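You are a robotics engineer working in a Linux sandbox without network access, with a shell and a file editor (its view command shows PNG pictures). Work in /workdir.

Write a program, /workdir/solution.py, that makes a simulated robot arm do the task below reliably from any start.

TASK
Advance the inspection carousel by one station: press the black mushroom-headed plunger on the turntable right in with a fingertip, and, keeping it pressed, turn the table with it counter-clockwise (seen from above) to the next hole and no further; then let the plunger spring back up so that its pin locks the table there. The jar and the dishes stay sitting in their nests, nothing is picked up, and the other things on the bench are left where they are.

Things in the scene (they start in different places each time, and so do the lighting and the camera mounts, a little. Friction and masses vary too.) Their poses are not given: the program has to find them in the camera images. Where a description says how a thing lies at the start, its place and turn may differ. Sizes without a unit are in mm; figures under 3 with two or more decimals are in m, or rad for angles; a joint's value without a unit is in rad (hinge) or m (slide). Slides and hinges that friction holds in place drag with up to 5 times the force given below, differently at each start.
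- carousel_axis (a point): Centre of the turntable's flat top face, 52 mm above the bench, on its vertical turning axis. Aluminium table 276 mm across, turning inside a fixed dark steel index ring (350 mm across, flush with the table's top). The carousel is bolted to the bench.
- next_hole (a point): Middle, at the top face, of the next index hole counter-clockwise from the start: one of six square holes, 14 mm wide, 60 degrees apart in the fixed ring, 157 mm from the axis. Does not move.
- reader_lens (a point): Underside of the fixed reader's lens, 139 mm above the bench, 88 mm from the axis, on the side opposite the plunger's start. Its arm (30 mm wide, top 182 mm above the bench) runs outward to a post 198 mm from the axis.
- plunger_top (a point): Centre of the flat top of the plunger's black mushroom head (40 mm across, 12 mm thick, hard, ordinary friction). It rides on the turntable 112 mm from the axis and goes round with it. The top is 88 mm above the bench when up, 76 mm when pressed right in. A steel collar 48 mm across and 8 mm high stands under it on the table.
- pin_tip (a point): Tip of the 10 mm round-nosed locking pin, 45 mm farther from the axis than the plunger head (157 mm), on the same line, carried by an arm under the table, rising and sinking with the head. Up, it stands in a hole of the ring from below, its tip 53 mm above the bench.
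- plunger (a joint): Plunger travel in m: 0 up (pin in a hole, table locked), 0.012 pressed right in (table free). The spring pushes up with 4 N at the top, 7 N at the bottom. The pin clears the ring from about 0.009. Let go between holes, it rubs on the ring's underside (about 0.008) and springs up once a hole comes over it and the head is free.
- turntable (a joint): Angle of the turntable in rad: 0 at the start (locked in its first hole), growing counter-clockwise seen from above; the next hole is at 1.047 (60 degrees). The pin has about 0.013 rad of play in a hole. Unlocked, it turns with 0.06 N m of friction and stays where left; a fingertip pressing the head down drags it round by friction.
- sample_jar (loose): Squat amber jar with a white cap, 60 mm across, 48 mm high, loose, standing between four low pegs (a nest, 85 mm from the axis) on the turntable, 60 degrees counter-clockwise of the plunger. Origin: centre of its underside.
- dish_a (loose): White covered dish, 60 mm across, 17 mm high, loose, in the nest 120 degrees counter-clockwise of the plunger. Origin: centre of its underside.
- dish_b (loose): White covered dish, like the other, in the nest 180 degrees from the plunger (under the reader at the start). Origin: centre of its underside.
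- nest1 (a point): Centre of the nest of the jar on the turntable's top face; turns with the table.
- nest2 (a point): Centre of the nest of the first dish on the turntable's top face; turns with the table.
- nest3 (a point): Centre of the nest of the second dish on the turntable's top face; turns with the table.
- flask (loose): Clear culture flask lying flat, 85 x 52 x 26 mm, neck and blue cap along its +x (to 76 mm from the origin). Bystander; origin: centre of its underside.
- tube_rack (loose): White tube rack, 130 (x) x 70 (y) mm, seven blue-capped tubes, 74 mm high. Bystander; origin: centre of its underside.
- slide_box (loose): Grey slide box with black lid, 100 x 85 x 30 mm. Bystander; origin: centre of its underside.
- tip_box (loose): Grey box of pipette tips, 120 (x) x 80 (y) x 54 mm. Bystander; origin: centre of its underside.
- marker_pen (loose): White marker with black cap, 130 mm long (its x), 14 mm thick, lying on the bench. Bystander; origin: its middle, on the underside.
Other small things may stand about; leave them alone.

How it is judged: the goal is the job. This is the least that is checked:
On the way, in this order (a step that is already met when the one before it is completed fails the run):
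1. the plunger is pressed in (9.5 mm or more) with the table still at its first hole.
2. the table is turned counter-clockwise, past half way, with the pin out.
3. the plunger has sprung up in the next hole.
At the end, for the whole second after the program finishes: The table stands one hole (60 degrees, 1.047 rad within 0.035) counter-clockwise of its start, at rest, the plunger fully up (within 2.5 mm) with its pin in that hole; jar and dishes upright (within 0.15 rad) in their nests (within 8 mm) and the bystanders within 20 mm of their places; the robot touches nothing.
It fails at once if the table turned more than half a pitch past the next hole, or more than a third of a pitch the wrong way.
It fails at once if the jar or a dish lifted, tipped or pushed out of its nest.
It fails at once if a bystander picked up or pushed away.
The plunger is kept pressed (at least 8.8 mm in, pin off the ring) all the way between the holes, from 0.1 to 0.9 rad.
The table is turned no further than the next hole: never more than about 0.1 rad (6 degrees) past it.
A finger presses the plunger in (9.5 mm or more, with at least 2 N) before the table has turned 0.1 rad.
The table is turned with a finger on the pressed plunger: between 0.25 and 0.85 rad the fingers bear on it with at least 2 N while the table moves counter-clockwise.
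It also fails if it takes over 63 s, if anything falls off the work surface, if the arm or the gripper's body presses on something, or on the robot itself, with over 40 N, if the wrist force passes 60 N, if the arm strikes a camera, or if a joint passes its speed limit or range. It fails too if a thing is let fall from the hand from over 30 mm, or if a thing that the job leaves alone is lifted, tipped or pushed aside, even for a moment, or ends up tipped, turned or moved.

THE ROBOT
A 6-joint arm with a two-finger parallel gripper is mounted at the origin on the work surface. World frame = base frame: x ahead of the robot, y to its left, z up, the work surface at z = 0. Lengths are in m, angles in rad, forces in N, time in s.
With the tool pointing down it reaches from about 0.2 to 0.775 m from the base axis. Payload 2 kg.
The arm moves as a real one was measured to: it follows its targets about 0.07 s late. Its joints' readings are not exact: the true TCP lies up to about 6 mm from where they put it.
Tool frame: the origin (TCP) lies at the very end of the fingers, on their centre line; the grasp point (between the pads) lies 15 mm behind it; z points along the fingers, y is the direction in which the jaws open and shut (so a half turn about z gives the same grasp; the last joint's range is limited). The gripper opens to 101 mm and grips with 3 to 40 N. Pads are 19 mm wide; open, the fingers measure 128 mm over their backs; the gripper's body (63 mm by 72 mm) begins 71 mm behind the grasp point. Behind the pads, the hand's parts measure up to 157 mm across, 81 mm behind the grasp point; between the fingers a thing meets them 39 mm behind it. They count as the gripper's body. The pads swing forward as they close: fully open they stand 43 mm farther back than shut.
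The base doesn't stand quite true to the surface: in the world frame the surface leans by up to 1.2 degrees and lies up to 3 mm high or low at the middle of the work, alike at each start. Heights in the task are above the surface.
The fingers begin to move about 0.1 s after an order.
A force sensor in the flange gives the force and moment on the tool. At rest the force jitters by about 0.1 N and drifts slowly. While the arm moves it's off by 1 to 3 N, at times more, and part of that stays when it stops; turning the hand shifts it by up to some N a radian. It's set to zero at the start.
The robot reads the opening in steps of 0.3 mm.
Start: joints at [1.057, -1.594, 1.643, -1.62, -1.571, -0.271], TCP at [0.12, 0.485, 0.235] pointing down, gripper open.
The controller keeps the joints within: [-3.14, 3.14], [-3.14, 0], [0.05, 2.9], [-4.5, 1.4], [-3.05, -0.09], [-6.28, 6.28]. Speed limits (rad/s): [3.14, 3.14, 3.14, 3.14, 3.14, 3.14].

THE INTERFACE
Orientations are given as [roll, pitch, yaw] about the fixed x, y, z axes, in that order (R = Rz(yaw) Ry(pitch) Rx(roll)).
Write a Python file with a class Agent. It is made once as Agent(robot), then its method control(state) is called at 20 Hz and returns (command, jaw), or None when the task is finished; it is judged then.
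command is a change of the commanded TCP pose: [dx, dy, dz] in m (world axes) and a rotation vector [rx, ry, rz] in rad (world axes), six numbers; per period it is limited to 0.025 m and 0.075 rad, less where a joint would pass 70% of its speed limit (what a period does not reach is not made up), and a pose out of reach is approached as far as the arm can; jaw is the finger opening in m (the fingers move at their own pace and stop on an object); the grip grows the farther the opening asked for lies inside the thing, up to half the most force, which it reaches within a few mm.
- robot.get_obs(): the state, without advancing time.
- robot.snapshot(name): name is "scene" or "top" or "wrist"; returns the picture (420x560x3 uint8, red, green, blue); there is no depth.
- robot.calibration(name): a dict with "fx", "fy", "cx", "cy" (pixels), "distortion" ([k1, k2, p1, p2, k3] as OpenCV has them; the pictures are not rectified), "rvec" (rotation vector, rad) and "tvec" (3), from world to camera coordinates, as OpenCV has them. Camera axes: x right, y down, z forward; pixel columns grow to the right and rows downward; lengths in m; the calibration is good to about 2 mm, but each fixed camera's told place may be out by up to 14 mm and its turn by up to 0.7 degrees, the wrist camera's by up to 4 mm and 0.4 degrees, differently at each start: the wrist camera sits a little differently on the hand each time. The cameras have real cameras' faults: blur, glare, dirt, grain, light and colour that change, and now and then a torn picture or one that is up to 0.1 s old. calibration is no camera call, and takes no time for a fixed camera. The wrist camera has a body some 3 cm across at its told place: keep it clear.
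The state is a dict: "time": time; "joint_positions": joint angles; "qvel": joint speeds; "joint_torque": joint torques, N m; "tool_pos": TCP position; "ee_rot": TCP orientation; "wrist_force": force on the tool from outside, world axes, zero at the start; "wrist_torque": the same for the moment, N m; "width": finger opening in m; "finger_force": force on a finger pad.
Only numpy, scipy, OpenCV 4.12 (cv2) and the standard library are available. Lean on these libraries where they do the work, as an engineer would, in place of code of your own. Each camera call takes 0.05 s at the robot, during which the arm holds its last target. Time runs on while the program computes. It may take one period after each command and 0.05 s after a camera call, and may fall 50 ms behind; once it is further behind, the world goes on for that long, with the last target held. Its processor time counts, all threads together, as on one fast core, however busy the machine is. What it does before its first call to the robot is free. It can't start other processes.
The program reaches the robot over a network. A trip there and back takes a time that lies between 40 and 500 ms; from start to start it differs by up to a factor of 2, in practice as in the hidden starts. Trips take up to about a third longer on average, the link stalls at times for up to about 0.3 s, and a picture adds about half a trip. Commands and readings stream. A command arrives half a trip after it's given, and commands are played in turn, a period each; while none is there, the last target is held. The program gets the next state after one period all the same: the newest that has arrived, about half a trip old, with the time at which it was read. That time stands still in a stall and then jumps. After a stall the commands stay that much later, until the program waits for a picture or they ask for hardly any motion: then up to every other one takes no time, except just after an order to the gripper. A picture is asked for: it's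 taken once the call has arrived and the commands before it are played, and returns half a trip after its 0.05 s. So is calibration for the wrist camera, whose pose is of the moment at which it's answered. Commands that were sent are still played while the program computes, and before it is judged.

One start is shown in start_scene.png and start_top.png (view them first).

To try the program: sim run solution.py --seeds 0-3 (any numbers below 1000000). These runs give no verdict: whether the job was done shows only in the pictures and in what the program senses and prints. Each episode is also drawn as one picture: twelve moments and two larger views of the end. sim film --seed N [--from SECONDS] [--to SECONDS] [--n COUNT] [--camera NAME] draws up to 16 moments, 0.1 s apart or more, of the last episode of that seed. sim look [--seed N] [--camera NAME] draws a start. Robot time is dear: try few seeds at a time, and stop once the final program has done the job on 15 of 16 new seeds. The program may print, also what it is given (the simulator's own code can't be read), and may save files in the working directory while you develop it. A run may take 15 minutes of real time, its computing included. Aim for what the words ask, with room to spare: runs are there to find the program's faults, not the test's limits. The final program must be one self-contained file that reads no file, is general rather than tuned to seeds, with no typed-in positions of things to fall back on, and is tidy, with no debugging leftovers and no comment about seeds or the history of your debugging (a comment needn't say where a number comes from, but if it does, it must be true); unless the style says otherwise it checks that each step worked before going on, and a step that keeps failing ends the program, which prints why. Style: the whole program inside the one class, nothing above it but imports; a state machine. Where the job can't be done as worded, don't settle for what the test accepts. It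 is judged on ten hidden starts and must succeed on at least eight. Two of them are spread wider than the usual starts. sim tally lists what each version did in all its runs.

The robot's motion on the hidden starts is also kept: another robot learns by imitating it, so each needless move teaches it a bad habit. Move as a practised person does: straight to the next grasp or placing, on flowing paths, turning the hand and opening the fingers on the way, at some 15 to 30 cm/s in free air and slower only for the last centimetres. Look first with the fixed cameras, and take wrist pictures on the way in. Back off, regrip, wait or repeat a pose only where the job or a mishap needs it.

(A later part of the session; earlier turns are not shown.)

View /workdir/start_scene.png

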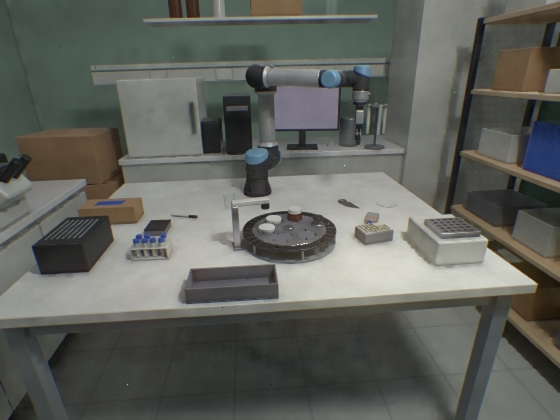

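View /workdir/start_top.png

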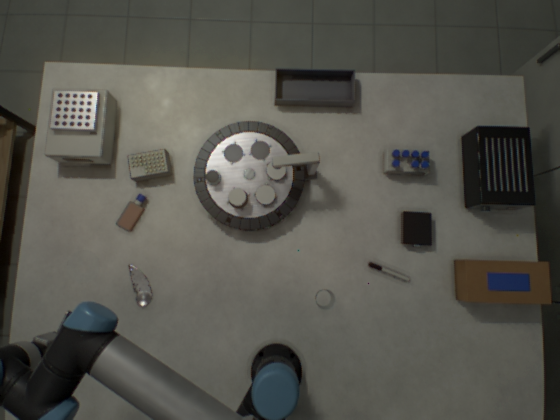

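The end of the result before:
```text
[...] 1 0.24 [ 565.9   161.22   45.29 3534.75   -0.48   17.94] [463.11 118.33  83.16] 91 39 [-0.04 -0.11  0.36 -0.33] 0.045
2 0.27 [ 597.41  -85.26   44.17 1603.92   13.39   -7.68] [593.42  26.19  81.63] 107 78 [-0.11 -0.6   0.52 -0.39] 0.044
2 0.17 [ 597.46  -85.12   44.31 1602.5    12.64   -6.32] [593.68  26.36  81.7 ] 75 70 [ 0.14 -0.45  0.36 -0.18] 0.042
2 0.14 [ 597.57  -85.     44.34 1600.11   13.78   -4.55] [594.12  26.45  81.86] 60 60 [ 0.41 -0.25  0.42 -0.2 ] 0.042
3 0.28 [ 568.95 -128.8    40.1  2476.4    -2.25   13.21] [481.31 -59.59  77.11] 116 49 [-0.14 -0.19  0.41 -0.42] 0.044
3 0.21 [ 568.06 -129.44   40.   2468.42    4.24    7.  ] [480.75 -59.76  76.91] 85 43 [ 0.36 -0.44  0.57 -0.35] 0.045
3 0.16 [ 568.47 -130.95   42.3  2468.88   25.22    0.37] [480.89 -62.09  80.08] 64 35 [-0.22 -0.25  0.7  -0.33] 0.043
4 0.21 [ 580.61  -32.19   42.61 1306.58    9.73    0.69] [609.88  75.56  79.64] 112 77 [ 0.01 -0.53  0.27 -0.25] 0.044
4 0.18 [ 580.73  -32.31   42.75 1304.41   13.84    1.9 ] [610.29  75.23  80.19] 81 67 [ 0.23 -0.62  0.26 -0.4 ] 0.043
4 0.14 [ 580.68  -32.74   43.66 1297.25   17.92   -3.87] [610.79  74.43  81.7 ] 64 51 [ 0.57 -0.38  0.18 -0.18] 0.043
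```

```bash
cd /workdir; cp solution.py vision_part.py; cat vision_part.py > probe3.py; cat >> probe3.py <<'E'

    G=3.; PAD_THICK=.0125
    def __init__(s, robot):
        s.r=robot; s.D={'shots':[],'log':[]}; s.g=s.run(); s.tag=''
    def to(s,q,y):
        d=[*(q-s.p),0,0,y-s.yaw]; s.p,s.yaw=q.copy(),y
        return d,0.
    def go(s,p,yaw,T,w=3):
        p0,y0=s.p.copy(),s.yaw; n=int(T*20)
        for i in range(1,n+1):
            u=(1-np.cos(np.pi*i/n))/2
            yield s.to(p0+(p-p0)*u,y0+(yaw-y0)*u)
        for i in range(w): yield [0]*6,0.
    def shot(A):
        im=A.r.snapshot('wrist'); o=A.r.get_obs(); A.D['shots'].append((im,o))
        A.tool_pos=o['tool_pos'];A.tool_rot=Rotation.from_euler('xyz',o['ee_rot']).as_matrix()
        return A.grey(im),dict(A.mount,pos=A.tool_pos+A.tool_rot@A.mount['pos'],rot=A.tool_rot@A.mount['rot'])
    def run(s):
        import pickle
        np.set_printoptions(precision=2,suppress=True,linewidth=160)
        o=s.st; s.p=o['tool_pos'].copy(); s.yaw=o['ee_rot'][2]; T=Rotation.from_euler('xyz',o['ee_rot']).as_matrix()
        im,K=s.r.snapshot('top'),s.r.calibration('top'); g=s.grey(im);cam=s.camera(K)
        c,_=s.find_ring(g,cam,(.55,0),.4,.005); a,_=s.find_plunger(g,cam,c)
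        im=s.r.snapshot('wrist'); w=s.camera(s.r.calibration('wrist')); told=dict(w,pos=T.T@(w['pos']-o['tool_pos']),rot=T.T@w['rot'])
        s.mount,f=s.fit_mount(s.grey(im),told,o['width']); s.D.update(told=told,open=im,c=c,a=a); print('mount',s.dbgp*1e3,f)
        yield from s.go(c+s.polar(.112,a,.13),a-np.radians(100),3)
        g,cam=s.shot(); ax,sc=s.find_ring(g,cam,c,.05,.003,s.behind_hand)
        P,n1,n2=s.fit_carousel(g,cam,np.r_[ax,a,0,0],np.array([.005,.005,.008,.05,.015,.015]),.036,(14,7,3,2))
        h=s.on_table(P,np.array([.112,0,.036])); print(P*1e3,n1,n2,h*1e3); s.D['P']=P
        yield from s.go(h+[0,0,.006],P[3]-np.radians(100),1,6)
        s.tag='press'; f0=s.st['wrist_force'][2]
        while s.st['wrist_force'][2]-f0<14 and s.p[2]>h[2]-.025:
            yield s.to(s.p-[0,0,.0003],s.yaw)
        yield from s.go(s.p,s.yaw,.3)
        g,cam=s.shot(); Q,n1,n2=s.fit_carousel(g,cam,P,np.array([.005,.005,.008,.05,.015,.015]),.024,(10,5,3,2)); print('pressed',(Q-P)*1e3,n1,n2)
        s.tag='turn'; y0=s.yaw; dz=s.p[2]-h[2]
        for i in range(1,41):
            u=(1-np.cos(np.pi*i/40))/2*s.PITCH
            yield s.to(s.on_table(P,s.polar(.112,u,.036))+[0,0,dz],y0+u)
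        yield from s.go(s.p,s.yaw,.2)
        P2=P+[0,0,0,s.PITCH,0,0]
        g,cam=s.shot(); Q,n1,n2=s.fit_carousel(g,cam,P2,np.array([.005,.005,.008,.05,.015,.015]),.024,(10,5,3,2)); print('turned',(Q-P2)*1e3,n1,n2)
        s.tag='rel'
        for i in range(30): yield s.to(s.p+[0,0,.0008],s.yaw)
        yield from s.go(s.p+[0,0,.08],s.yaw,.8)
        g,cam=s.shot(); Q,n1,n2=s.fit_carousel(g,cam,P2,np.array([.005,.005,.008,.05,.015,.015]),.036,(10,5,3,2)); print('released',(Q-P2)*1e3,n1,n2)
        pickle.dump(s.D,open('d/full%d.pkl'%(int(a*1000)),'wb'))
    def control(s, st):
        s.st=st
        r=next(s.g,None)
        s.D['log'].append((s.tag,st,s.p.copy()))
        return r
E
sim run probe3.py --seeds 3,1 || sim run probe3.py --seeds 3; cat > v4.py <<'E'
import pickle,glob,numpy as np,cv2
np.set_printoptions(precision=2,suppress=True,linewidth=160)
rows=[]
for f in sorted(glob.glob('d/full*')):
    D=pickle.load(open(f,'rb')); rows.append(np.hstack([s[0] for s in D['shots']]));print(f)
    for t,s,p in D['log'][::2]:
        if t: print(t,'%.2f cmd %.2f z %.2f'%(s['time'],p[2]*1e3,s['tool_pos'][2]*1e3),s['wrist_force'],s['width'],s['finger_force'])
cv2.imwrite('m.png',np.vstack(rows)[...,::-1])
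E
python3 v4.py
```

View /workdir/m.png

```text
seed 3: ran (17.17 s, 0.05 s of it while the program computed)
  peaks (forces smoothed over 0.04 s; joint_speed as a share of its limit): {'wrist_N': 54.06, 'joint_speed': 0.32}
  printed:
    mount [ 0.52 -0.8   2.58 -0.46 -0.13  0.58] 1.0
    [ 567.56 -131.27   41.18 2443.     18.15   -5.69] 95 86 [481.59 -59.9   77.99]
    pressed [ 0.52  0.01 -0.13 15.32  1.2   9.19] 41 48
    turned [ 0.39  0.6   0.63 39.23  5.07  6.78] 44 49
    released [0.07 0.41 0.51 0.08 3.72 6.38] 78 81
seed 1: ran (16.29 s, 0.05 s of it while the program computed)
  peaks (forces smoothed over 0.04 s; joint_speed as a share of its limit): {'wrist_N': 41.49, 'joint_speed': 0.29}
  printed:
    mount [ 2.53  1.75  1.52 -1.4   0.64  1.44] 1.0
    [ 565.29  159.26   46.14 3518.78   15.92   -0.46] 95 78 [461.15 117.44  81.43]
    pressed [-0.31 -0.5   0.58 24.93 10.7  -1.09] 43 44
    turned [-0.7  -0.87  0.82 42.38  1.86 10.61] 44 49
    released [-0.73 -0.96 -0.25  8.78 -5.09  1.83] 82 77
seed 1 drawn, picture: /workdir/pics/film_7_1.png
seed 3 drawn, picture: /workdir/pics/film_7_3.png
2 run
d/full2478.pkl
press 5.96 cmd 83.39 z 84.88 [ 0.84 -1.59 -1.13] -0.0 0.0
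press 6.12 cmd 82.79 z 83.93 [ 0.35 -0.84 -0.38] -0.0 0.0
press 6.20 cmd 82.19 z 83.97 [ 0.52 -0.76 -0.21] -0.0 0.0
press 6.31 cmd 81.59 z 83.91 [ 0.46 -0.65 -0.07] -0.0 0.0
press 6.40 cmd 80.99 z 83.41 [ 0.57 -0.56 -0.46] -0.0 0.0
press 6.52 cmd 80.39 z 82.71 [ 0.17 -0.84 -0.01] -0.0 0.0
press 6.62 cmd 79.79 z 82.05 [ 0.48 -0.3   0.3 ] -0.0 0.0
press 6.72 cmd 79.19 z 81.53 [ 0.34 -0.51  0.34] -0.0 0.0
press 6.80 cmd 78.59 z 81.12 [-0.77 -0.65  3.61] 0.0 1.6273934411583468
press 6.90 cmd 77.99 z 80.60 [-1.   -0.44  3.33] 0.0 1.6865836107172072
press 7.02 cmd 77.39 z 79.93 [-1.2  -0.7   3.85] 0.0 1.771996253519319
press 7.08 cmd 76.79 z 79.59 [-1.27 -0.97  3.86] 0.0 1.814907432999462
press 7.18 cmd 76.19 z 78.93 [-1.05 -0.72  3.73] 0.0 1.895207850029692
press 7.29 cmd 75.59 z 78.29 [-1.28 -1.12  3.72] 0.0 1.9751293596345931
press 7.39 cmd 74.99 z 77.70 [-1.36 -0.85  3.83] 0.0 2.0491143243270926
press 7.51 cmd 74.39 z 77.02 [-1.26 -0.88  3.5 ] 0.0 2.1354064405022655
press 7.59 cmd 73.79 z 76.66 [-1.23 -1.04  4.01] 0.0 2.1791138230764773
press 7.71 cmd 73.19 z 76.04 [-1.09 -0.54  4.47] 0.0 2.2588554155663587
press 7.80 cmd 72.59 z 75.48 [-1.17 -0.81  4.19] 0.0 2.326561466034036
press 7.91 cmd 71.99 z 74.83 [-1.09 -0.56  4.4 ] 0.0 2.406882300856523
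press 7.98 cmd 71.39 z 74.41 [-1.27 -0.28  4.48] 0.0 2.462480169197079
press 8.05 cmd 70.79 z 74.01 [-1.05 -0.39  4.86] 0.0 2.512023589806631
press 8.20 cmd 70.19 z 73.11 [-1.4  -0.55  4.6 ] 0.0 2.6226947162649594
press 8.28 cmd 69.59 z 72.61 [-1.25 -0.09  4.88] 0.0 2.6845435141286877
press 8.36 cmd 68.99 z 72.17 [-1.28 -0.41  5.07] 0.0 2.740176547653448
press 8.52 cmd 68.39 z 71.22 [-1.35 -0.11  4.96] 0.0 2.857555226611339
press 8.62 cmd 67.79 z 70.64 [-1.62  0.32  4.86] 0.0 2.931699492514781
press 8.72 cmd 67.19 z 70.00 [-1.42  0.48  5.29] 0.0 3.011700425468007
press 8.82 cmd 66.59 z 69.41 [-1.89  0.64  5.32] 0.0 3.0857421721930223
press 8.91 cmd 66.29 z 69.05 [-4.28  1.39 12.86] 0.0 6.8439883016981184
press 8.99 cmd 66.29 z 68.92 [-6.54  2.87 20.78] 0.0 10.7405224442482
press 9.12 cmd 66.29 z 68.76 [-10.01   5.16  32.06] 0.000319 16.437129916157573
press 9.22 cmd 66.29 z 68.61 [-13.44   7.11  41.48] 0.000319 21.037656622356735
press 9.31 cmd 66.29 z 68.56 [-14.91   8.12  45.78] 0.000319 23.15423583931988
turn 9.86 cmd 66.28 z 68.58 [-14.9    7.97  44.93] 0.000319 22.7474243126926
turn 9.97 cmd 66.24 z 68.58 [-14.73   8.11  44.9 ] 0.000319 22.74587907915702
turn 10.08 cmd 66.18 z 68.59 [-14.79   7.89  44.86] 0.000319 22.74570664332714
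turn 10.17 cmd 66.09 z 68.59 [-13.7    8.34  44.57] 0.000319 22.510804458288476
turn 10.26 cmd 65.98 z 68.59 [-11.72   8.72  43.61] 0.000319 22.028103410848416
turn 10.38 cmd 65.85 z 68.53 [-13.13   9.27  43.94] 0.000319 22.559933690645266
turn 10.48 cmd 65.70 z 68.48 [-12.96  10.13  44.5 ] 0.000319 22.67259177082451
turn 10.57 cmd 65.54 z 68.43 [-13.28  10.51  45.27] 0.000319 23.15400796593167
turn 10.68 cmd 65.37 z 68.31 [-14.76   9.49  45.66] 0.000319 23.699473181040958
turn 10.74 cmd 65.20 z 68.19 [-14.5    9.96  46.35] 0.000319 23.86397700814996
turn 10.82 cmd 65.02 z 68.14 [-16.23  10.05  48.46] 0.000319 24.374571148655377
turn 10.98 cmd 64.86 z 67.93 [-16.84   7.54  49.4 ] 0.000319 25.200097478809766
turn 11.07 cmd 64.71 z 67.81 [-17.4    7.72  48.43] 0.000319 25.167979559046216
turn 11.18 cmd 64.57 z 67.65 [-16.67   6.76  48.81] 0.000319 24.80801327561494
turn 11.29 cmd 64.45 z 67.49 [-17.38   4.11  46.74] 0.000319 24.165621508145705
turn 11.38 cmd 64.35 z 67.38 [-15.24   3.74  46.85] 0.000319 23.64099480758341
turn 11.49 cmd 64.28 z 67.22 [-14.73   2.14  43.69] 0.000319 22.51359092644634
turn 11.59 cmd 64.22 z 67.09 [-12.45   1.38  41.83] 0.000319 21.398570314486278
turn 11.65 cmd 64.19 z 67.05 [-10.48   0.89  40.86] 0.000319 20.985201413277537
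turn 11.77 cmd 64.18 z 66.96 [-10.08   0.39  39.82] 0.000319 20.33430874471378
turn 11.86 cmd 64.18 z 66.91 [-8.48  1.35 38.1 ] 0.000319 19.922573133953847
turn 11.96 cmd 64.18 z 66.92 [-7.5   1.47 38.62] 0.000319 19.980101739638485
turn 12.06 cmd 64.18 z 66.88 [-7.92  0.57 38.69] 0.000319 19.80338833600399
rel 12.16 cmd 64.98 z 66.86 [-7.09  0.78 37.95] 0.000319 19.688559369096765
rel 12.78 cmd 66.58 z 66.87 [-7.08  0.87 38.03] 0.000319 19.5896492760221
rel 12.87 cmd 68.18 z 66.86 [-7.28  0.79 38.07] 0.000319 19.59208155196393
rel 12.96 cmd 69.78 z 66.88 [-7.09  0.84 37.83] 0.000319 19.50687330623623
rel 13.05 cmd 71.38 z 67.18 [-1.63 -0.93 17.58] 0.000319 9.424857260673889
rel 13.14 cmd 72.98 z 67.31 [ 0.21 -0.95 11.78] 0.000319 6.5058003265585285
rel 13.25 cmd 74.58 z 68.16 [ 3.18 -0.5   4.76] 0.000319 2.9940336318395566
rel 13.36 cmd 76.18 z 69.80 [ 3.41 -0.34  4.09] 0.000319 2.787773494346766
rel 13.47 cmd 77.78 z 71.51 [ 3.61 -0.4   3.96] 0.000319 2.576415183102654
rel 13.57 cmd 79.38 z 73.20 [ 3.32 -0.03  2.82] 0.0 2.3657727828140196
rel 13.63 cmd 80.98 z 74.12 [ 3.75 -0.05  2.91] 0.0 2.2516250095213763
rel 13.74 cmd 82.58 z 75.80 [ 2.92 -0.72  2.96] 0.0 2.0413568649473746
rel 13.86 cmd 84.18 z 77.63 [ 2.89 -0.84  2.34] 0.0 1.8143016997055383
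rel 13.97 cmd 85.78 z 79.43 [ 2.12 -0.31  1.77] 0.0 1.5852104622172192
rel 14.07 cmd 87.38 z 80.56 [-1.38  0.71 -1.2 ] -0.0 0.0
rel 14.17 cmd 88.95 z 82.00 [-1.09  0.76 -1.32] -0.0 0.0
rel 14.28 cmd 94.92 z 83.73 [-0.9   0.41 -1.71] -0.0 0.0
rel 14.38 cmd 105.95 z 85.35 [-0.55  0.07 -1.4 ] -0.0 0.0
rel 14.41 cmd 120.37 z 85.87 [-0.41 -0.35 -1.53] -0.0 0.0
rel 14.56 cmd 135.98 z 88.25 [-1.25 -0.01 -1.76] -0.0 0.0
rel 14.65 cmd 150.40 z 91.32 [-1.49 -0.38 -2.16] -0.0 0.0
rel 14.77 cmd 161.44 z 101.58 [-1.32  0.02 -2.26] -0.0 0.0
rel 14.88 cmd 167.41 z 117.44 [-1.7   0.18 -0.93] -0.0 0.0
rel 14.93 cmd 168.18 z 125.12 [-1.47 -0.25 -1.14] -0.0 0.0
rel 14.93 cmd 168.18 z 125.12 [-1.47 -0.25 -1.14] -0.0 0.0
d/full3543.pkl
press 5.55 cmd 86.83 z 87.38 [1.74 2.22 0.88] -0.0 0.0
press 5.65 cmd 86.23 z 87.41 [1.44 2.23 0.66] -0.0 0.0
press 5.76 cmd 85.63 z 87.38 [1.51 2.27 0.89] -0.0 0.0
press 5.84 cmd 85.03 z 86.96 [1.77 2.01 0.84] -0.0 0.0
press 5.96 cmd 84.43 z 86.25 [1.18 2.42 0.68] -0.0 0.0
press 6.06 cmd 83.83 z 85.66 [1.49 2.2  0.77] -0.0 0.0
press 6.16 cmd 83.23 z 85.05 [1.47 2.49 0.44] -0.0 0.0
press 6.25 cmd 82.63 z 84.49 [1.05 2.81 0.8 ] -0.0 0.0
press 6.36 cmd 82.03 z 83.85 [0.91 2.79 0.35] -0.0 0.0
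press 6.46 cmd 81.43 z 83.24 [0.71 2.87 2.04] 0.0 0.9396308267116638
press 6.52 cmd 80.83 z 83.01 [0.03 2.48 3.77] 0.0 1.6388871544768335
press 6.65 cmd 80.23 z 82.26 [0.51 2.97 4.02] 0.0 1.7325381987757282
press 6.76 cmd 79.63 z 81.64 [0.35 2.79 4.4 ] 0.0 1.8122695956844836
press 6.86 cmd 79.03 z 81.04 [0.66 3.46 4.29] 0.0 1.885983597348968
press 6.94 cmd 78.43 z 80.53 [0.83 3.36 4.5 ] 0.0 1.9475552443691413
press 7.03 cmd 77.83 z 80.05 [0.82 3.05 4.83] 0.0 2.0092152284632903
press 7.15 cmd 77.23 z 79.31 [0.54 2.94 4.95] 0.0 2.101549950093613
press 7.23 cmd 76.63 z 78.81 [0.46 2.54 4.82] 0.0 2.1634034722228535
press 7.36 cmd 76.03 z 78.07 [-0.19  2.51  5.45] 0.0 2.25578287463577
press 7.46 cmd 75.43 z 77.49 [-0.16  2.63  5.54] 0.0 2.329693001920532
press 7.55 cmd 74.83 z 76.93 [-0.44  2.76  5.52] 0.0 2.3977107785322005
press 7.65 cmd 74.23 z 76.35 [-0.02  2.68  5.63] 0.0 2.471605738173821
press 7.75 cmd 73.63 z 75.74 [0.16 2.57 6.28] 0.0 2.5455092248739675
press 7.84 cmd 73.03 z 75.20 [-0.03  3.28  6.22] 0.0 2.613171390403295
press 7.94 cmd 72.43 z 74.60 [0.31 2.68 6.43] 0.0 2.687409599129751
press 8.06 cmd 71.83 z 73.92 [-0.08  3.15  6.76] 0.0 2.7734974186387262
press 8.16 cmd 71.23 z 73.34 [0.51 3.28 6.78] 0.0 2.8475550848816056
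press 8.25 cmd 70.63 z 72.79 [-0.18  3.35  6.78] 0.0 2.9154748707151157
press 8.36 cmd 70.03 z 72.14 [-0.18  2.77  6.98] 0.0 2.9956026209765696
press 8.44 cmd 69.43 z 71.66 [-0.51  3.33  6.84] 0.0 3.0571112740653916
press 8.52 cmd 68.83 z 71.21 [-0.73  3.3   7.33] 0.0 3.112642872983997
press 8.62 cmd 68.83 z 70.98 [-5.32  2.53 19.72] 0.0 9.448460265521135
press 8.75 cmd 68.83 z 70.77 [-10.22   0.84  32.65] 0.0 15.902489103900734
press 8.86 cmd 68.83 z 70.67 [-13.51  -0.41  40.33] 0.0 19.720917338108848
press 8.96 cmd 68.83 z 70.69 [-13.4   -0.12  39.49] 0.0 19.30813579210735
turn 9.04 cmd 68.83 z 70.70 [-13.28  -0.19  39.36] 0.0 19.23824597755811
turn 9.48 cmd 68.81 z 70.69 [-13.19  -0.06  39.51] 0.0 19.226809009178396
turn 9.60 cmd 68.77 z 70.70 [-13.11  -0.08  39.46] 0.0 19.22791849812711
turn 9.68 cmd 68.71 z 70.69 [-12.91   0.08  39.44] 0.0 19.271593242519884
turn 9.78 cmd 68.63 z 70.67 [-14.07   0.12  39.61] 0.0 19.305616467099753
turn 9.89 cmd 68.55 z 70.64 [-13.21   0.15  38.35] 0.0 19.362310690230515
turn 9.99 cmd 68.45 z 70.60 [-12.98   0.04  37.86] 0.0 19.39947081336868
turn 10.10 cmd 68.35 z 70.56 [-11.6   -0.01  38.72] 0.0 19.350258467020467
turn 10.16 cmd 68.25 z 70.52 [-12.02  -0.58  39.28] 0.0 19.30434864749259
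turn 10.29 cmd 68.15 z 70.40 [-9.53 -0.28 37.47] 0.0 18.64612558965746
turn 10.38 cmd 68.07 z 70.36 [-9.73  0.45 37.09] 0.0 18.37472597078886
turn 10.49 cmd 67.99 z 70.33 [-8.17  1.   36.3 ] 0.0 18.06398366970825
turn 10.58 cmd 67.93 z 70.29 [-7.53  2.19 34.93] 0.0 17.695244610513328
turn 10.70 cmd 67.87 z 70.24 [-7.69  3.01 35.64] 0.0 17.797080173768336
turn 10.80 cmd 67.84 z 70.26 [-5.97  3.79 33.54] 0.0 16.885128304129466
turn 10.90 cmd 67.81 z 70.25 [-4.88  4.45 34.05] 0.0 16.763748144730926
turn 10.99 cmd 67.79 z 70.26 [-3.68  4.95 33.56] 0.0 16.602047015621793
turn 11.06 cmd 67.78 z 70.27 [-4.96  6.18 33.62] 0.0 16.565090178628452
turn 11.20 cmd 67.77 z 70.29 [-4.09  6.81 33.35] 0.0 16.415411607013084
turn 11.30 cmd 67.77 z 70.30 [-3.36  7.95 32.5 ] 0.0 16.336496386793442
turn 11.38 cmd 67.77 z 70.35 [-2.66  8.59 33.35] 0.0 16.362307036179118
turn 11.50 cmd 67.77 z 70.41 [-2.94  8.29 33.33] 0.0 16.638090319465846
turn 11.57 cmd 67.77 z 70.43 [-2.94  8.71 33.13] 0.0 16.700799023383297
turn 11.70 cmd 67.77 z 70.43 [-3.43  8.51 33.11] 0.0 16.69784916797653
rel 12.07 cmd 69.37 z 70.45 [-3.25  8.55 32.63] 0.0 16.531610747042578
rel 12.22 cmd 70.97 z 70.45 [-3.06  8.6  32.7 ] 0.0 16.531158397556283
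rel 12.31 cmd 72.57 z 70.56 [-0.64  8.4  25.16] 0.0 12.674197916931007
rel 12.42 cmd 74.17 z 70.97 [3.53 7.6  6.69] 0.0 3.172709107166156
rel 12.50 cmd 75.77 z 71.72 [3.56 8.24 6.57] 0.0 2.991896245875978
rel 12.62 cmd 77.37 z 73.51 [3.97 8.4  6.25] 0.0 2.770784264917836
rel 12.71 cmd 78.97 z 74.94 [3.69 8.08 5.91] 0.0 2.592697253858205
rel 12.82 cmd 80.57 z 76.62 [3.82 8.03 4.64] 0.0 2.379311715485528
rel 12.90 cmd 82.17 z 77.86 [3.51 8.29 3.84] -0.0 2.084570713341236
rel 13.02 cmd 83.77 z 79.39 [2.72 7.07 3.85] -0.0 1.9707412910065614
rel 13.11 cmd 85.37 z 80.81 [2.75 7.89 3.45] -0.0 1.7944345166324638
rel 13.18 cmd 86.97 z 82.01 [2.6  7.49 3.1 ] -0.0 1.6515526556759141
rel 13.31 cmd 88.57 z 83.71 [ 1.89  8.97 -0.28] -0.0 0.0
rel 13.42 cmd 90.17 z 85.32 [ 1.72  8.35 -0.  ] -0.0 0.0
rel 13.51 cmd 91.77 z 86.80 [1.87 9.   0.53] -0.0 0.0
rel 13.62 cmd 94.81 z 88.52 [ 1.59  8.5  -0.61] -0.0 0.0
rel 13.70 cmd 103.48 z 89.86 [ 1.74  8.7  -0.88] -0.0 0.0
rel 13.81 cmd 116.46 z 91.59 [ 2.32  8.65 -1.01] -0.0 0.0
rel 13.91 cmd 131.77 z 94.42 [ 1.57  8.61 -1.78] -0.0 0.0
rel 14.02 cmd 147.07 z 103.28 [ 1.97  8.14 -1.24] -0.0 0.0
rel 14.12 cmd 160.05 z 116.10 [ 2.08  8.52 -0.84] -0.0 0.0
rel 14.22 cmd 168.72 z 131.31 [ 1.95  8.36 -0.15] -0.0 0.0
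rel 14.31 cmd 171.77 z 145.39 [ 1.6   8.29 -0.13] -0.0 0.0
rel 14.41 cmd 171.77 z 158.69 [1.55 9.32 0.42] -0.0 0.0
```

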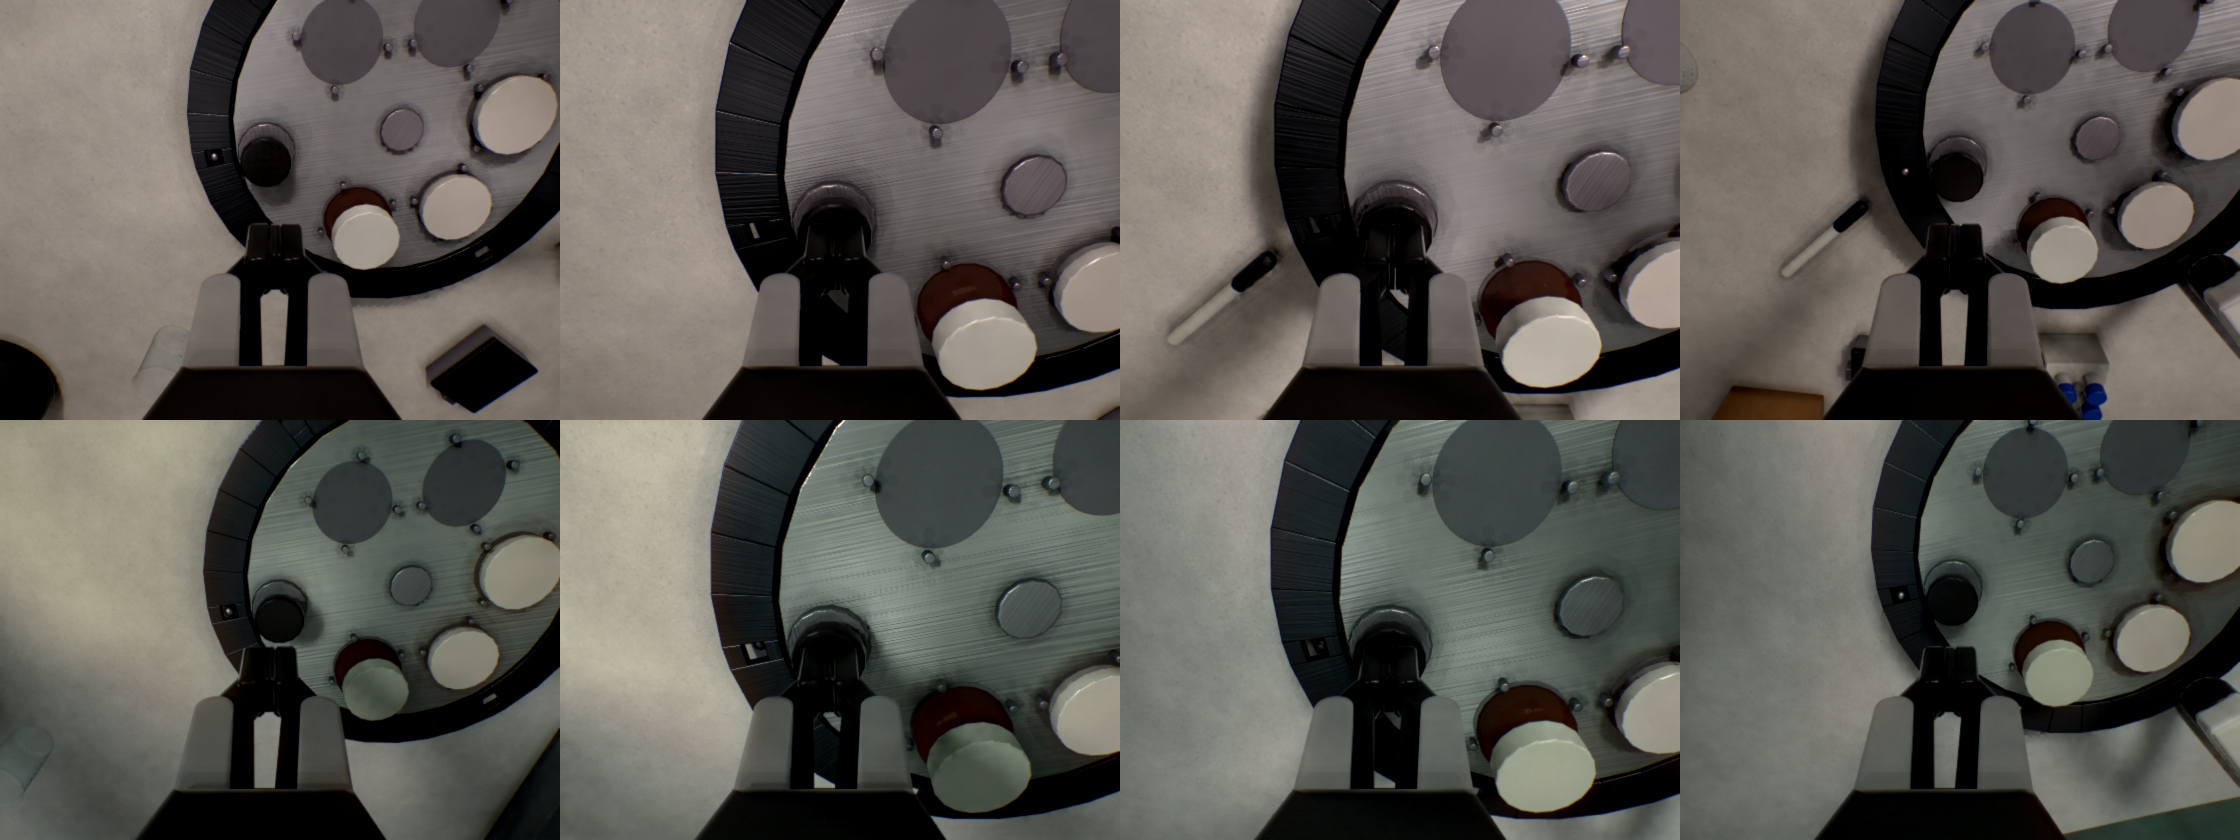

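```bash
cd /workdir; cat > v5.py <<'E'
import pickle,glob,numpy as np,cv2
from scipy.spatial.transform import Rotation as Ro
from probe3 import Agent
np.set_printoptions(precision=2,suppress=True,linewidth=160)
for f in sorted(glob.glob('d/full*')):
    D=pickle.load(open(f,'rb'));P=D['P'];A=Agent.__new__(Agent)
    h=A.on_table(P,np.array([.112,0,.036]))-[0,0,0]
    for t,s,p in D['log'][::4]:
        if t in('turn','rel') or (t and s['finger_force']>2.9):
            d=s['tool_pos']-P[:3]-(h-P[:3]-A.polar(.112,P[3]))
            print(t,'%.2f r %.2f ang %.1f yaw %.1f F %.1f'%(s['time'],np.hypot(*d[:2])*1e3,((np.arctan2(d[1],d[0])-P[3]+1)%(2*np.pi)-1)*1e3,((s['ee_rot'][2]-P[3]+np.radians(100)+1)%(2*np.pi)-1)*1e3,s['finger_force']),s['ee_rot'][1]*1e3)
    for A.G in (2.,3.,4.):
      A.mount,_=A.fit_mount(A.grey(D['open']),D['told'],.1008)
      for i,(im,o) in enumerate(D['shots']):
        A.tool_pos=o['tool_pos'];A.tool_rot=Ro.from_euler('xyz',o['ee_rot']).as_matrix()
        cam=dict(A.mount,pos=A.tool_pos+A.tool_rot@A.mount['pos'],rot=A.tool_rot@A.mount['rot'])
        G=P+[0,0,0,A.PITCH*(i>1),0,0]
        Q,n1,n2=A.fit_carousel(A.grey(im),cam,G,np.array([.005,.005,.008,.05,.015,.015]),.024 if i in(1,2) else .036,(10,5,3,2))
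        rad=A.dbgr[0]; ok=A.dbg[2]&(abs(A.dbg[3])<1.5)
        print(A.G,i,(Q-G)*1e3,n1,n2,np.array([np.median(A.dbg[3][ok&(rad==r)]) for r in np.unique(rad)]))
E
python3 v5.py
```

```text
press 8.72 r 111.91 ang -1.3 yaw 0.1 F 3.0 -0.44081215652513883
press 8.91 r 111.84 ang -1.8 yaw 0.1 F 6.8 -0.6193973948886988
press 9.12 r 111.51 ang -4.4 yaw 0.3 F 16.4 -1.6745066682355425
press 9.31 r 111.27 ang -7.3 yaw 0.5 F 23.2 -2.728260999753873
turn 9.97 r 111.27 ang -7.4 yaw 0.5 F 22.7 -2.771748256014561
turn 10.17 r 111.23 ang -6.6 yaw 1.4 F 22.5 -2.8914030621711717
turn 10.38 r 111.23 ang 21.8 yaw 32.8 F 22.6 -3.341389219774449
turn 10.57 r 111.16 ang 79.5 yaw 89.5 F 23.2 -2.9257336416050883
turn 10.74 r 111.16 ang 170.9 yaw 178.4 F 23.9 -2.0175671620079605
turn 10.98 r 110.99 ang 346.0 yaw 347.9 F 25.2 -0.2675090012285164
turn 11.18 r 110.96 ang 512.4 yaw 508.2 F 24.8 1.5285832946181355
turn 11.38 r 110.99 ang 674.6 yaw 664.7 F 23.6 3.0829866027821673
turn 11.59 r 111.04 ang 831.6 yaw 817.8 F 21.4 4.25118835963767
turn 11.77 r 111.07 ang 939.9 yaw 923.9 F 20.3 4.952848528309461
turn 11.96 r 111.08 ang 1023.2 yaw 1005.4 F 20.0 5.54264483771405
rel 12.16 r 111.08 ang 1062.5 yaw 1044.2 F 19.7 5.734988356312698
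rel 12.87 r 111.07 ang 1065.1 yaw 1047.2 F 19.6 5.775419440877005
rel 13.05 r 111.26 ang 1062.1 yaw 1047.1 F 9.4 4.717433267637183
rel 13.25 r 111.26 ang 1053.1 yaw 1047.2 F 3.0 1.6686914260042318
rel 13.47 r 111.28 ang 1052.7 yaw 1047.2 F 2.6 1.5466709482856444
rel 13.63 r 111.33 ang 1052.3 yaw 1047.2 F 2.3 1.4000078399860616
rel 13.86 r 111.41 ang 1051.6 yaw 1047.2 F 1.8 1.2337643194231251
rel 14.07 r 111.96 ang 1047.1 yaw 1047.2 F 0.0 0.02303284446147913
rel 14.28 r 111.98 ang 1047.2 yaw 1047.2 F 0.0 -0.011774145931786606
rel 14.41 r 111.98 ang 1047.1 yaw 1047.2 F 0.0 -0.0034350392199566926
rel 14.65 r 112.08 ang 1045.9 yaw 1047.2 F 0.0 -0.4346038527538454
rel 14.88 r 112.01 ang 1046.7 yaw 1047.2 F 0.0 -0.30516619110243504
rel 14.93 r 112.00 ang 1047.0 yaw 1047.2 F 0.0 -0.18464797850881176
2.0 0 [-0.09  0.   -0.34  0.25 -0.33 -3.61] 96 86 [ 0.25 -0.56  0.16 -0.19]
2.0 1 [ 0.31  0.02 -0.24 13.59 -0.64  2.92] 42 48 [ 0.54 -0.06  0.36 -0.16]
2.0 2 [ 0.28  0.49  0.57 37.76  8.09  2.71] 46 45 [ 0.67 -0.22  0.26 -0.12]
2.0 3 [0.02 0.25 0.11 1.76 5.9  1.84] 80 80 [ 0.14 -0.39  0.19 -0.17]
3.0 0 [ 0.14  0.02  0.17 -0.54  1.71 -0.5 ] 95 81 [ 0.01 -0.45  0.48 -0.47]
3.0 1 [ 0.51 -0.   -0.14 15.26  1.    8.99] 40 47 [ 0.07 -0.17  0.38 -0.42]
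3.0 2 [ 0.39  0.6   0.65 39.24  5.29  6.58] 44 48 [ 0.16 -0.18  0.31 -0.27]
3.0 3 [0.08 0.39 0.52 0.19 4.1  6.14] 78 82 [-0.   -0.34  0.38 -0.4 ]
4.0 0 [ 0.24  0.14  0.56 -1.63  4.5   2.91] 94 77 [-0.07 -0.28  0.57 -0.61]
4.0 1 [ 0.54  0.04 -0.01 15.61  3.24 10.68] 40 47 [-0.26 -0.18  0.31 -0.43]
4.0 2 [ 0.39  0.62  0.85 38.21  5.3   9.29] 41 48 [ 0.14 -0.23  0.29 -0.34]
4.0 3 [ 0.05  0.46  0.69 -1.2   2.98  9.91] 74 77 [-0.24 -0.23  0.37 -0.44]
press 8.25 r 111.84 ang -0.5 yaw 0.1 F 2.9 -0.08369759412585331
press 8.44 r 111.82 ang -0.7 yaw 0.1 F 3.1 -0.11899082206356937
press 8.62 r 111.68 ang 0.3 yaw 0.2 F 9.4 0.21768769157159973
press 8.86 r 111.39 ang 4.6 yaw 0.2 F 19.7 1.5404193676449296
turn 9.04 r 111.37 ang 4.9 yaw 0.1 F 19.2 1.611996298408691
turn 9.60 r 111.38 ang 4.9 yaw 0.2 F 19.2 1.6093839613111616
turn 9.78 r 111.38 ang 19.4 yaw 15.4 F 19.3 1.6059819253910756
turn 9.99 r 111.43 ang 89.9 yaw 84.6 F 19.4 2.1137505633088693
turn 10.16 r 111.48 ang 179.9 yaw 172.7 F 19.3 2.7239748131244745
turn 10.38 r 111.58 ang 338.1 yaw 328.2 F 18.4 3.613982855390052
turn 10.58 r 111.69 ang 492.7 yaw 480.7 F 17.7 4.347614230818309
turn 10.80 r 111.79 ang 657.8 yaw 643.9 F 16.9 5.107719102596553
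turn 10.99 r 111.87 ang 804.5 yaw 789.0 F 16.6 5.647066378169363
turn 11.20 r 111.94 ang 935.8 yaw 919.7 F 16.4 6.034610295156062
turn 11.38 r 111.99 ang 1016.7 yaw 1000.2 F 16.4 6.264611533071562
turn 11.57 r 111.99 ang 1059.5 yaw 1042.5 F 16.7 6.5596281863347095
rel 12.07 r 111.99 ang 1064.1 yaw 1047.4 F 16.5 6.574918167974175
rel 12.31 r 111.99 ang 1063.0 yaw 1047.4 F 12.7 6.172270251370682
rel 12.50 r 112.03 ang 1054.2 yaw 1047.1 F 3.0 2.463526310580777
rel 12.71 r 112.06 ang 1054.0 yaw 1047.1 F 2.6 2.2818038839931276
rel 12.90 r 112.09 ang 1052.3 yaw 1047.1 F 2.1 1.750642752259779
rel 13.11 r 112.10 ang 1051.2 yaw 1047.1 F 1.8 1.379445727304418
rel 13.31 r 112.01 ang 1048.0 yaw 1047.2 F 0.0 0.276590163239554
rel 13.51 r 112.00 ang 1047.3 yaw 1047.2 F 0.0 0.01606079715976705
rel 13.70 r 111.99 ang 1047.2 yaw 1047.2 F 0.0 -0.02140526070859572
rel 13.91 r 112.00 ang 1045.7 yaw 1047.2 F 0.0 -0.5760525316529375
rel 14.12 r 111.99 ang 1046.4 yaw 1047.2 F 0.0 -0.5049999693682583
rel 14.31 r 111.99 ang 1047.9 yaw 1047.2 F 0.0 0.14438608658995378
2.0 0 [-0.14 -0.16 -0.59 -0.68 -1.05 -2.47] 98 75 [ 0.11 -0.4   0.1  -0.04]
2.0 1 [-0.43 -0.48  0.4  25.82  9.95 -2.87] 45 45 [ 0.17 -0.16  0.17 -0.12]
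2.0 2 [-0.8  -0.99  0.63 43.55  3.88  8.41] 45 47 [ 0.28 -0.18  0.23 -0.26]
2.0 3 [-0.76 -1.13 -0.43 10.49 -1.19  1.63] 83 79 [-0.02 -0.33  0.11 -0.1 ]
3.0 0 [-0.   -0.09 -0.09 -0.57  1.18 -0.54] 95 77 [ 0.08 -0.27  0.4  -0.33]
3.0 1 [-0.33 -0.5   0.59 25.18 11.6  -1.38] 43 45 [-0.06 -0.28  0.41 -0.12]
3.0 2 [-0.71 -0.86  0.89 41.94  2.13 11.22] 44 46 [-0.03 -0.16  0.32 -0.36]
3.0 3 [-0.73 -0.98 -0.24  9.01 -4.55  2.01] 82 77 [-0.09 -0.23  0.35 -0.37]
4.0 0 [0.01 0.06 0.32 0.09 2.24 1.19] 93 79 [ 0.14 -0.27  0.57 -0.55]
4.0 1 [-0.28 -0.44  0.81 23.6  12.61  1.41] 40 42 [-0.15 -0.16  0.32 -0.19]
4.0 2 [-0.71 -0.85  0.78 42.47 -1.4  10.77] 39 51 [ 0.12 -0.28  0.31 -0.27]
4.0 3 [-0.72 -0.91 -0.06  8.88 -7.79  3.33] 77 74 [ 0.06 -0.24  0.39 -0.53]
```

```bash
cd /workdir; cat > v6.py <<'E'
import pickle,glob,numpy as np,cv2
from scipy.spatial.transform import Rotation as Ro
from probe3 import Agent
rows=[]
for f in sorted(glob.glob('d/full*')):
    D=pickle.load(open(f,'rb'));P=D['P'];A=Agent.__new__(Agent);row=[]
    A.mount,_=A.fit_mount(A.grey(D['open']),D['told'],.1008)
    for i,(im,o) in enumerate(D['shots'][:2]):
        A.tool_pos=o['tool_pos'];A.tool_rot=Ro.from_euler('xyz',o['ee_rot']).as_matrix()
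        cam=dict(A.mount,pos=A.tool_pos+A.tool_rot@A.mount['pos'],rot=A.tool_rot@A.mount['rot'])
        Q,n1,n2=A.fit_carousel(A.grey(im),cam,P,np.array([.005,.005,.008,.05,.015,.015]),.024 if i in(1,2) else .036,(10,5,3,2))
        ok=A.dbg[2]&(abs(A.dbg[3])<1.5)
        b=cv2.resize(((im[:280,140:]/255)**.5*255).astype(np.uint8),None,fx=2.4,fy=2.4,interpolation=cv2.INTER_CUBIC)
        for e,k in zip(A.dbg[0],ok):
            if abs(e).max()<1e3: cv2.circle(b,tuple(((e-[140,0]+.5)*2.4).astype(int)),1,(0,255,0) if k else (255,0,0),-1)
        for e in A.project(cam,A.tool_pos+np.array([[.0095,y,0] for y in(-.0125,0,.0125)])@A.tool_rot.T): cv2.circle(b,tuple(((e-[140,0]+.5)*2.4).astype(int)),2,(255,255,0),-1)
        row.append(b)
    rows.append(np.hstack(row))
cv2.imwrite('m.png',np.vstack(rows)[...,::-1])
E
python3 v6.py
```

View /workdir/m.png

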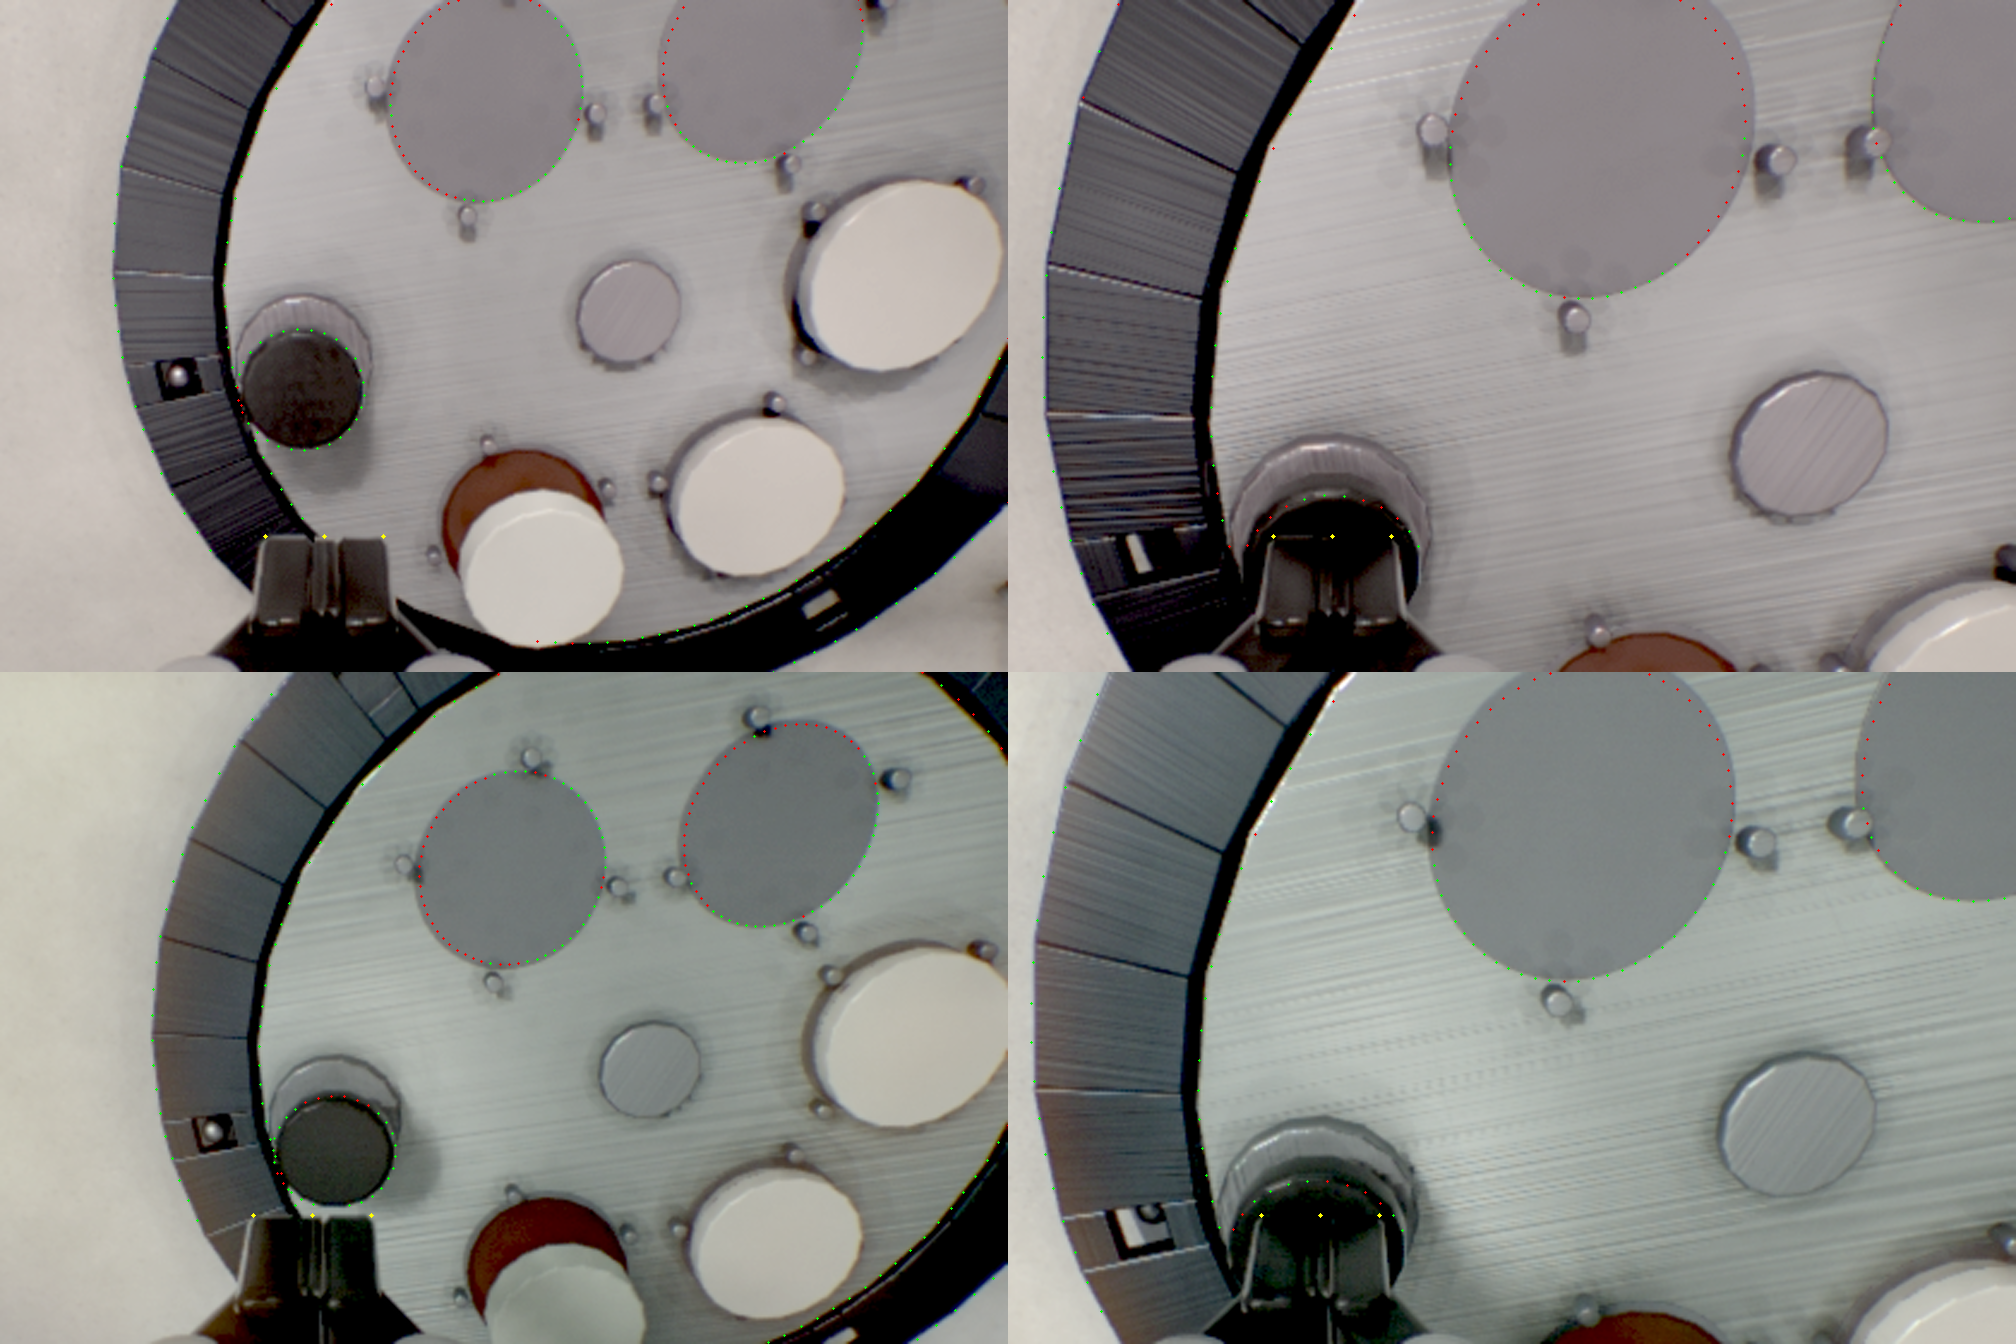

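```bash
cd /workdir; cat > v7.py <<'E'
import pickle,glob,numpy as np,cv2
from scipy.spatial.transform import Rotation as Ro
from probe3 import Agent
np.set_printoptions(precision=2,suppress=True,linewidth=190)
A=Agent.__new__(Agent)
for A.G,A.NEST_R in ((2.,.031),(3.,.031),(4.,.031),(3.,.0315)):
  print(A.G,A.NEST_R)
  for f in sorted(glob.glob('d/full*')):
      D=pickle.load(open(f,'rb'));P=D['P']
      A.mount,_=A.fit_mount(A.grey(D['open']),D['told'],.1008)
      for i,(im,o) in enumerate(D['shots']):
        A.tool_pos=o['tool_pos'];A.tool_rot=Ro.from_euler('xyz',o['ee_rot']).as_matrix()
        cam=dict(A.mount,pos=A.tool_pos+A.tool_rot@A.mount['pos'],rot=A.tool_rot@A.mount['rot'])
        G=P+[0,0,0,A.PITCH*(i>1),0,0]
        Q,n1,n2=A.fit_carousel(A.grey(im),cam,G,np.array([.005,.005,.008,.05,.015,.015]),.024 if i in(1,2) else .036,(10,5,3,3))
        rad=A.dbgr[0]; ok=A.dbg[2]&(abs(A.dbg[3])<1.5)
        print(i,(Q-G)*1e3,n1,n2,np.array([np.median(A.dbg[3][ok&(rad==r)]) for r in np.unique(rad)]), np.where(A.dbg[2],A.dbg[3],np.nan)[rad==.02][::2].round(1) if i==0 else '')
E
python3 v7.py
```

```text
2.0 0.031
0 [ 0.48  0.57 -0.31  9.53 -4.7  -0.35] 93 102 [ 0.3  -0.24  0.19 -0.15] [ nan  1.   0.5  0.1  0.3  0.   0.3  0.8  0.7  0.4  0.   nan -0.1  0.3  1.3]
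1 [ 1.14  0.46  0.19  8.85 -1.56  3.77] 44 64 [ 0.15 -0.2   0.31  0.  ] 
2 [ 0.18  1.54  0.39 33.51  0.4   2.5 ] 45 65 [-0.75 -0.17  0.41 -0.18] 
3 [-0.18  0.91 -0.15 13.    1.   -2.39] 80 109 [ 0.17 -0.14  0.22 -0.09] 
0 [-0.16  0.08 -0.86 11.2  -1.83 -5.82] 96 130 [ 0.48 -0.12  0.15 -0.07] [ nan  nan  0.2  0.3  0.3  0.4  0.5  0.5  0.3  nan -2.8 -2.5 -1.4  0.   1.2]
1 [-0.51  0.45 -0.26 22.74 -1.69 -1.24] 46 67 [-0.46 -0.11  0.16 -0.04] 
2 [-1.74 -0.6   0.17 42.63 -0.87  0.08] 45 68 [-0.16 -0.19  0.29 -0.06] 
3 [-1.39 -1.05 -0.55 22.58  2.56 -3.01] 83 113 [ 0.06 -0.2   0.18 -0.06] 
3.0 0.031
0 [ 0.6   0.6   0.09  9.66 -4.25  1.23] 94 103 [-0.01 -0.31  0.51 -0.36] [ nan  0.9  0.3  0.  -0.  -0.  -0.   0.8  0.5  0.2 -0.1 -1.1 -0.7 -0.   1.1]
1 [ 1.25  0.49  0.54  9.64 -0.4   4.86] 43 63 [-0.19 -0.28  0.53 -0.27] 
2 [ 0.25  1.65  0.72 34.86 -0.17  5.33] 45 62 [-0.44 -0.23  0.42 -0.28] 
3 [-0.2   1.02  0.3  12.57  0.84 -1.02] 79 108 [-0.04 -0.25  0.54 -0.32] 
0 [-0.12  0.13 -0.51 11.23 -0.64 -5.03] 94 127 [ 0.39 -0.17  0.47 -0.28] [ nan  nan  0.2  0.5  0.6  0.5  0.4  0.7 -0.  -3.2  nan -3.1 -1.2  0.4]
1 [-0.4   0.44 -0.03 23.4  -0.96 -0.47] 46 66 [-0.48 -0.16  0.43 -0.25] 
2 [-1.71 -0.5   0.29 43.13 -3.68  0.61] 45 68 [-0.66 -0.23  0.43 -0.16] 
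3 [-1.42 -0.92 -0.28 22.56  0.98 -2.35] 83 112 [ 0.05 -0.34  0.55 -0.3 ] 
4.0 0.031
0 [ 0.65  0.7   0.41  9.88 -2.96  3.18] 95 100 [-0.05 -0.36  0.68 -0.55] [ nan  0.9  0.   0.  -0.1 -0.1 -0.   nan  0.5 -0.1 -0.7 -1.4 -0.9 -0.4  0.9]
1 [ 1.29  0.51  0.71 10.27  1.99  7.14] 43 63 [-0.03 -0.35  0.52 -0.36] 
2 [ 0.25  1.7   0.9  35.77 -0.37  8.49] 44 61 [-0.42 -0.19  0.63 -0.31] 
3 [-0.31  1.1   0.65 12.26  0.2   1.65] 76 107 [-0.05 -0.38  0.69 -0.47] 
0 [-0.17  0.24 -0.08 12.36  0.76 -4.3 ] 93 126 [ 0.38 -0.26  0.69 -0.47] [ nan  nan  0.4  0.5  0.5  0.5  0.2  0.5 -0.4  nan  nan  nan -1.6  0.3]
1 [-0.37  0.49  0.14 24.27 -1.22  2.53] 44 63 [ 0.62 -0.17  0.48 -0.29] 
2 [-1.8  -0.43  0.47 44.74 -6.01  2.04] 43 69 [-0.34 -0.24  0.63 -0.22] 
3 [-1.5  -0.9  -0.03 22.55 -1.55 -1.08] 81 111 [ 0.01 -0.34  0.67 -0.57] 
3.0 0.0315
0 [ 0.96  0.71  0.02 11.19 -4.81  6.27] 94 105 [ 0.12  0.2   0.49 -0.42] [ nan  0.6  0.  -0.1 -0.1  0.   0.2  1.2  1.   0.6  0.4 -0.8 -0.2 -0.1  0.9]
1 [ 1.65  0.57  0.22  8.24 -1.7   9.58] 43 65 [ 0.04  0.33  0.4  -0.39] 
2 [ 0.28  2.01  0.43 32.01 -4.37  5.04] 45 66 [-0.65  0.27  0.55 -0.57] 
3 [-0.03  1.22 -0.01 12.7  -4.3   1.23] 79 111 [ 0.02  0.3   0.43 -0.37] 
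0 [-0.02  0.06 -1.03  8.98 -6.23 -3.76] 97 131 [ 0.21  0.29  0.35 -0.4 ] [ nan  nan -0.2  0.3  0.4  0.2  0.7  1.1  0.5 -2.6 -2.9 -2.8 -1.1  0.2]
1 [-0.32  0.8  -0.45 22.19 -7.4   1.8 ] 46 65 [-0.54  0.44  0.3  -0.38] 
2 [-2.   -0.24  0.2  41.46 -5.09 -1.69] 45 60 [ 0.11  0.31  0.4  -0.47] 
3 [-1.39 -0.77 -0.76 22.26 -2.59 -5.86] 83 112 [ 0.16  0.27  0.4  -0.46]
```

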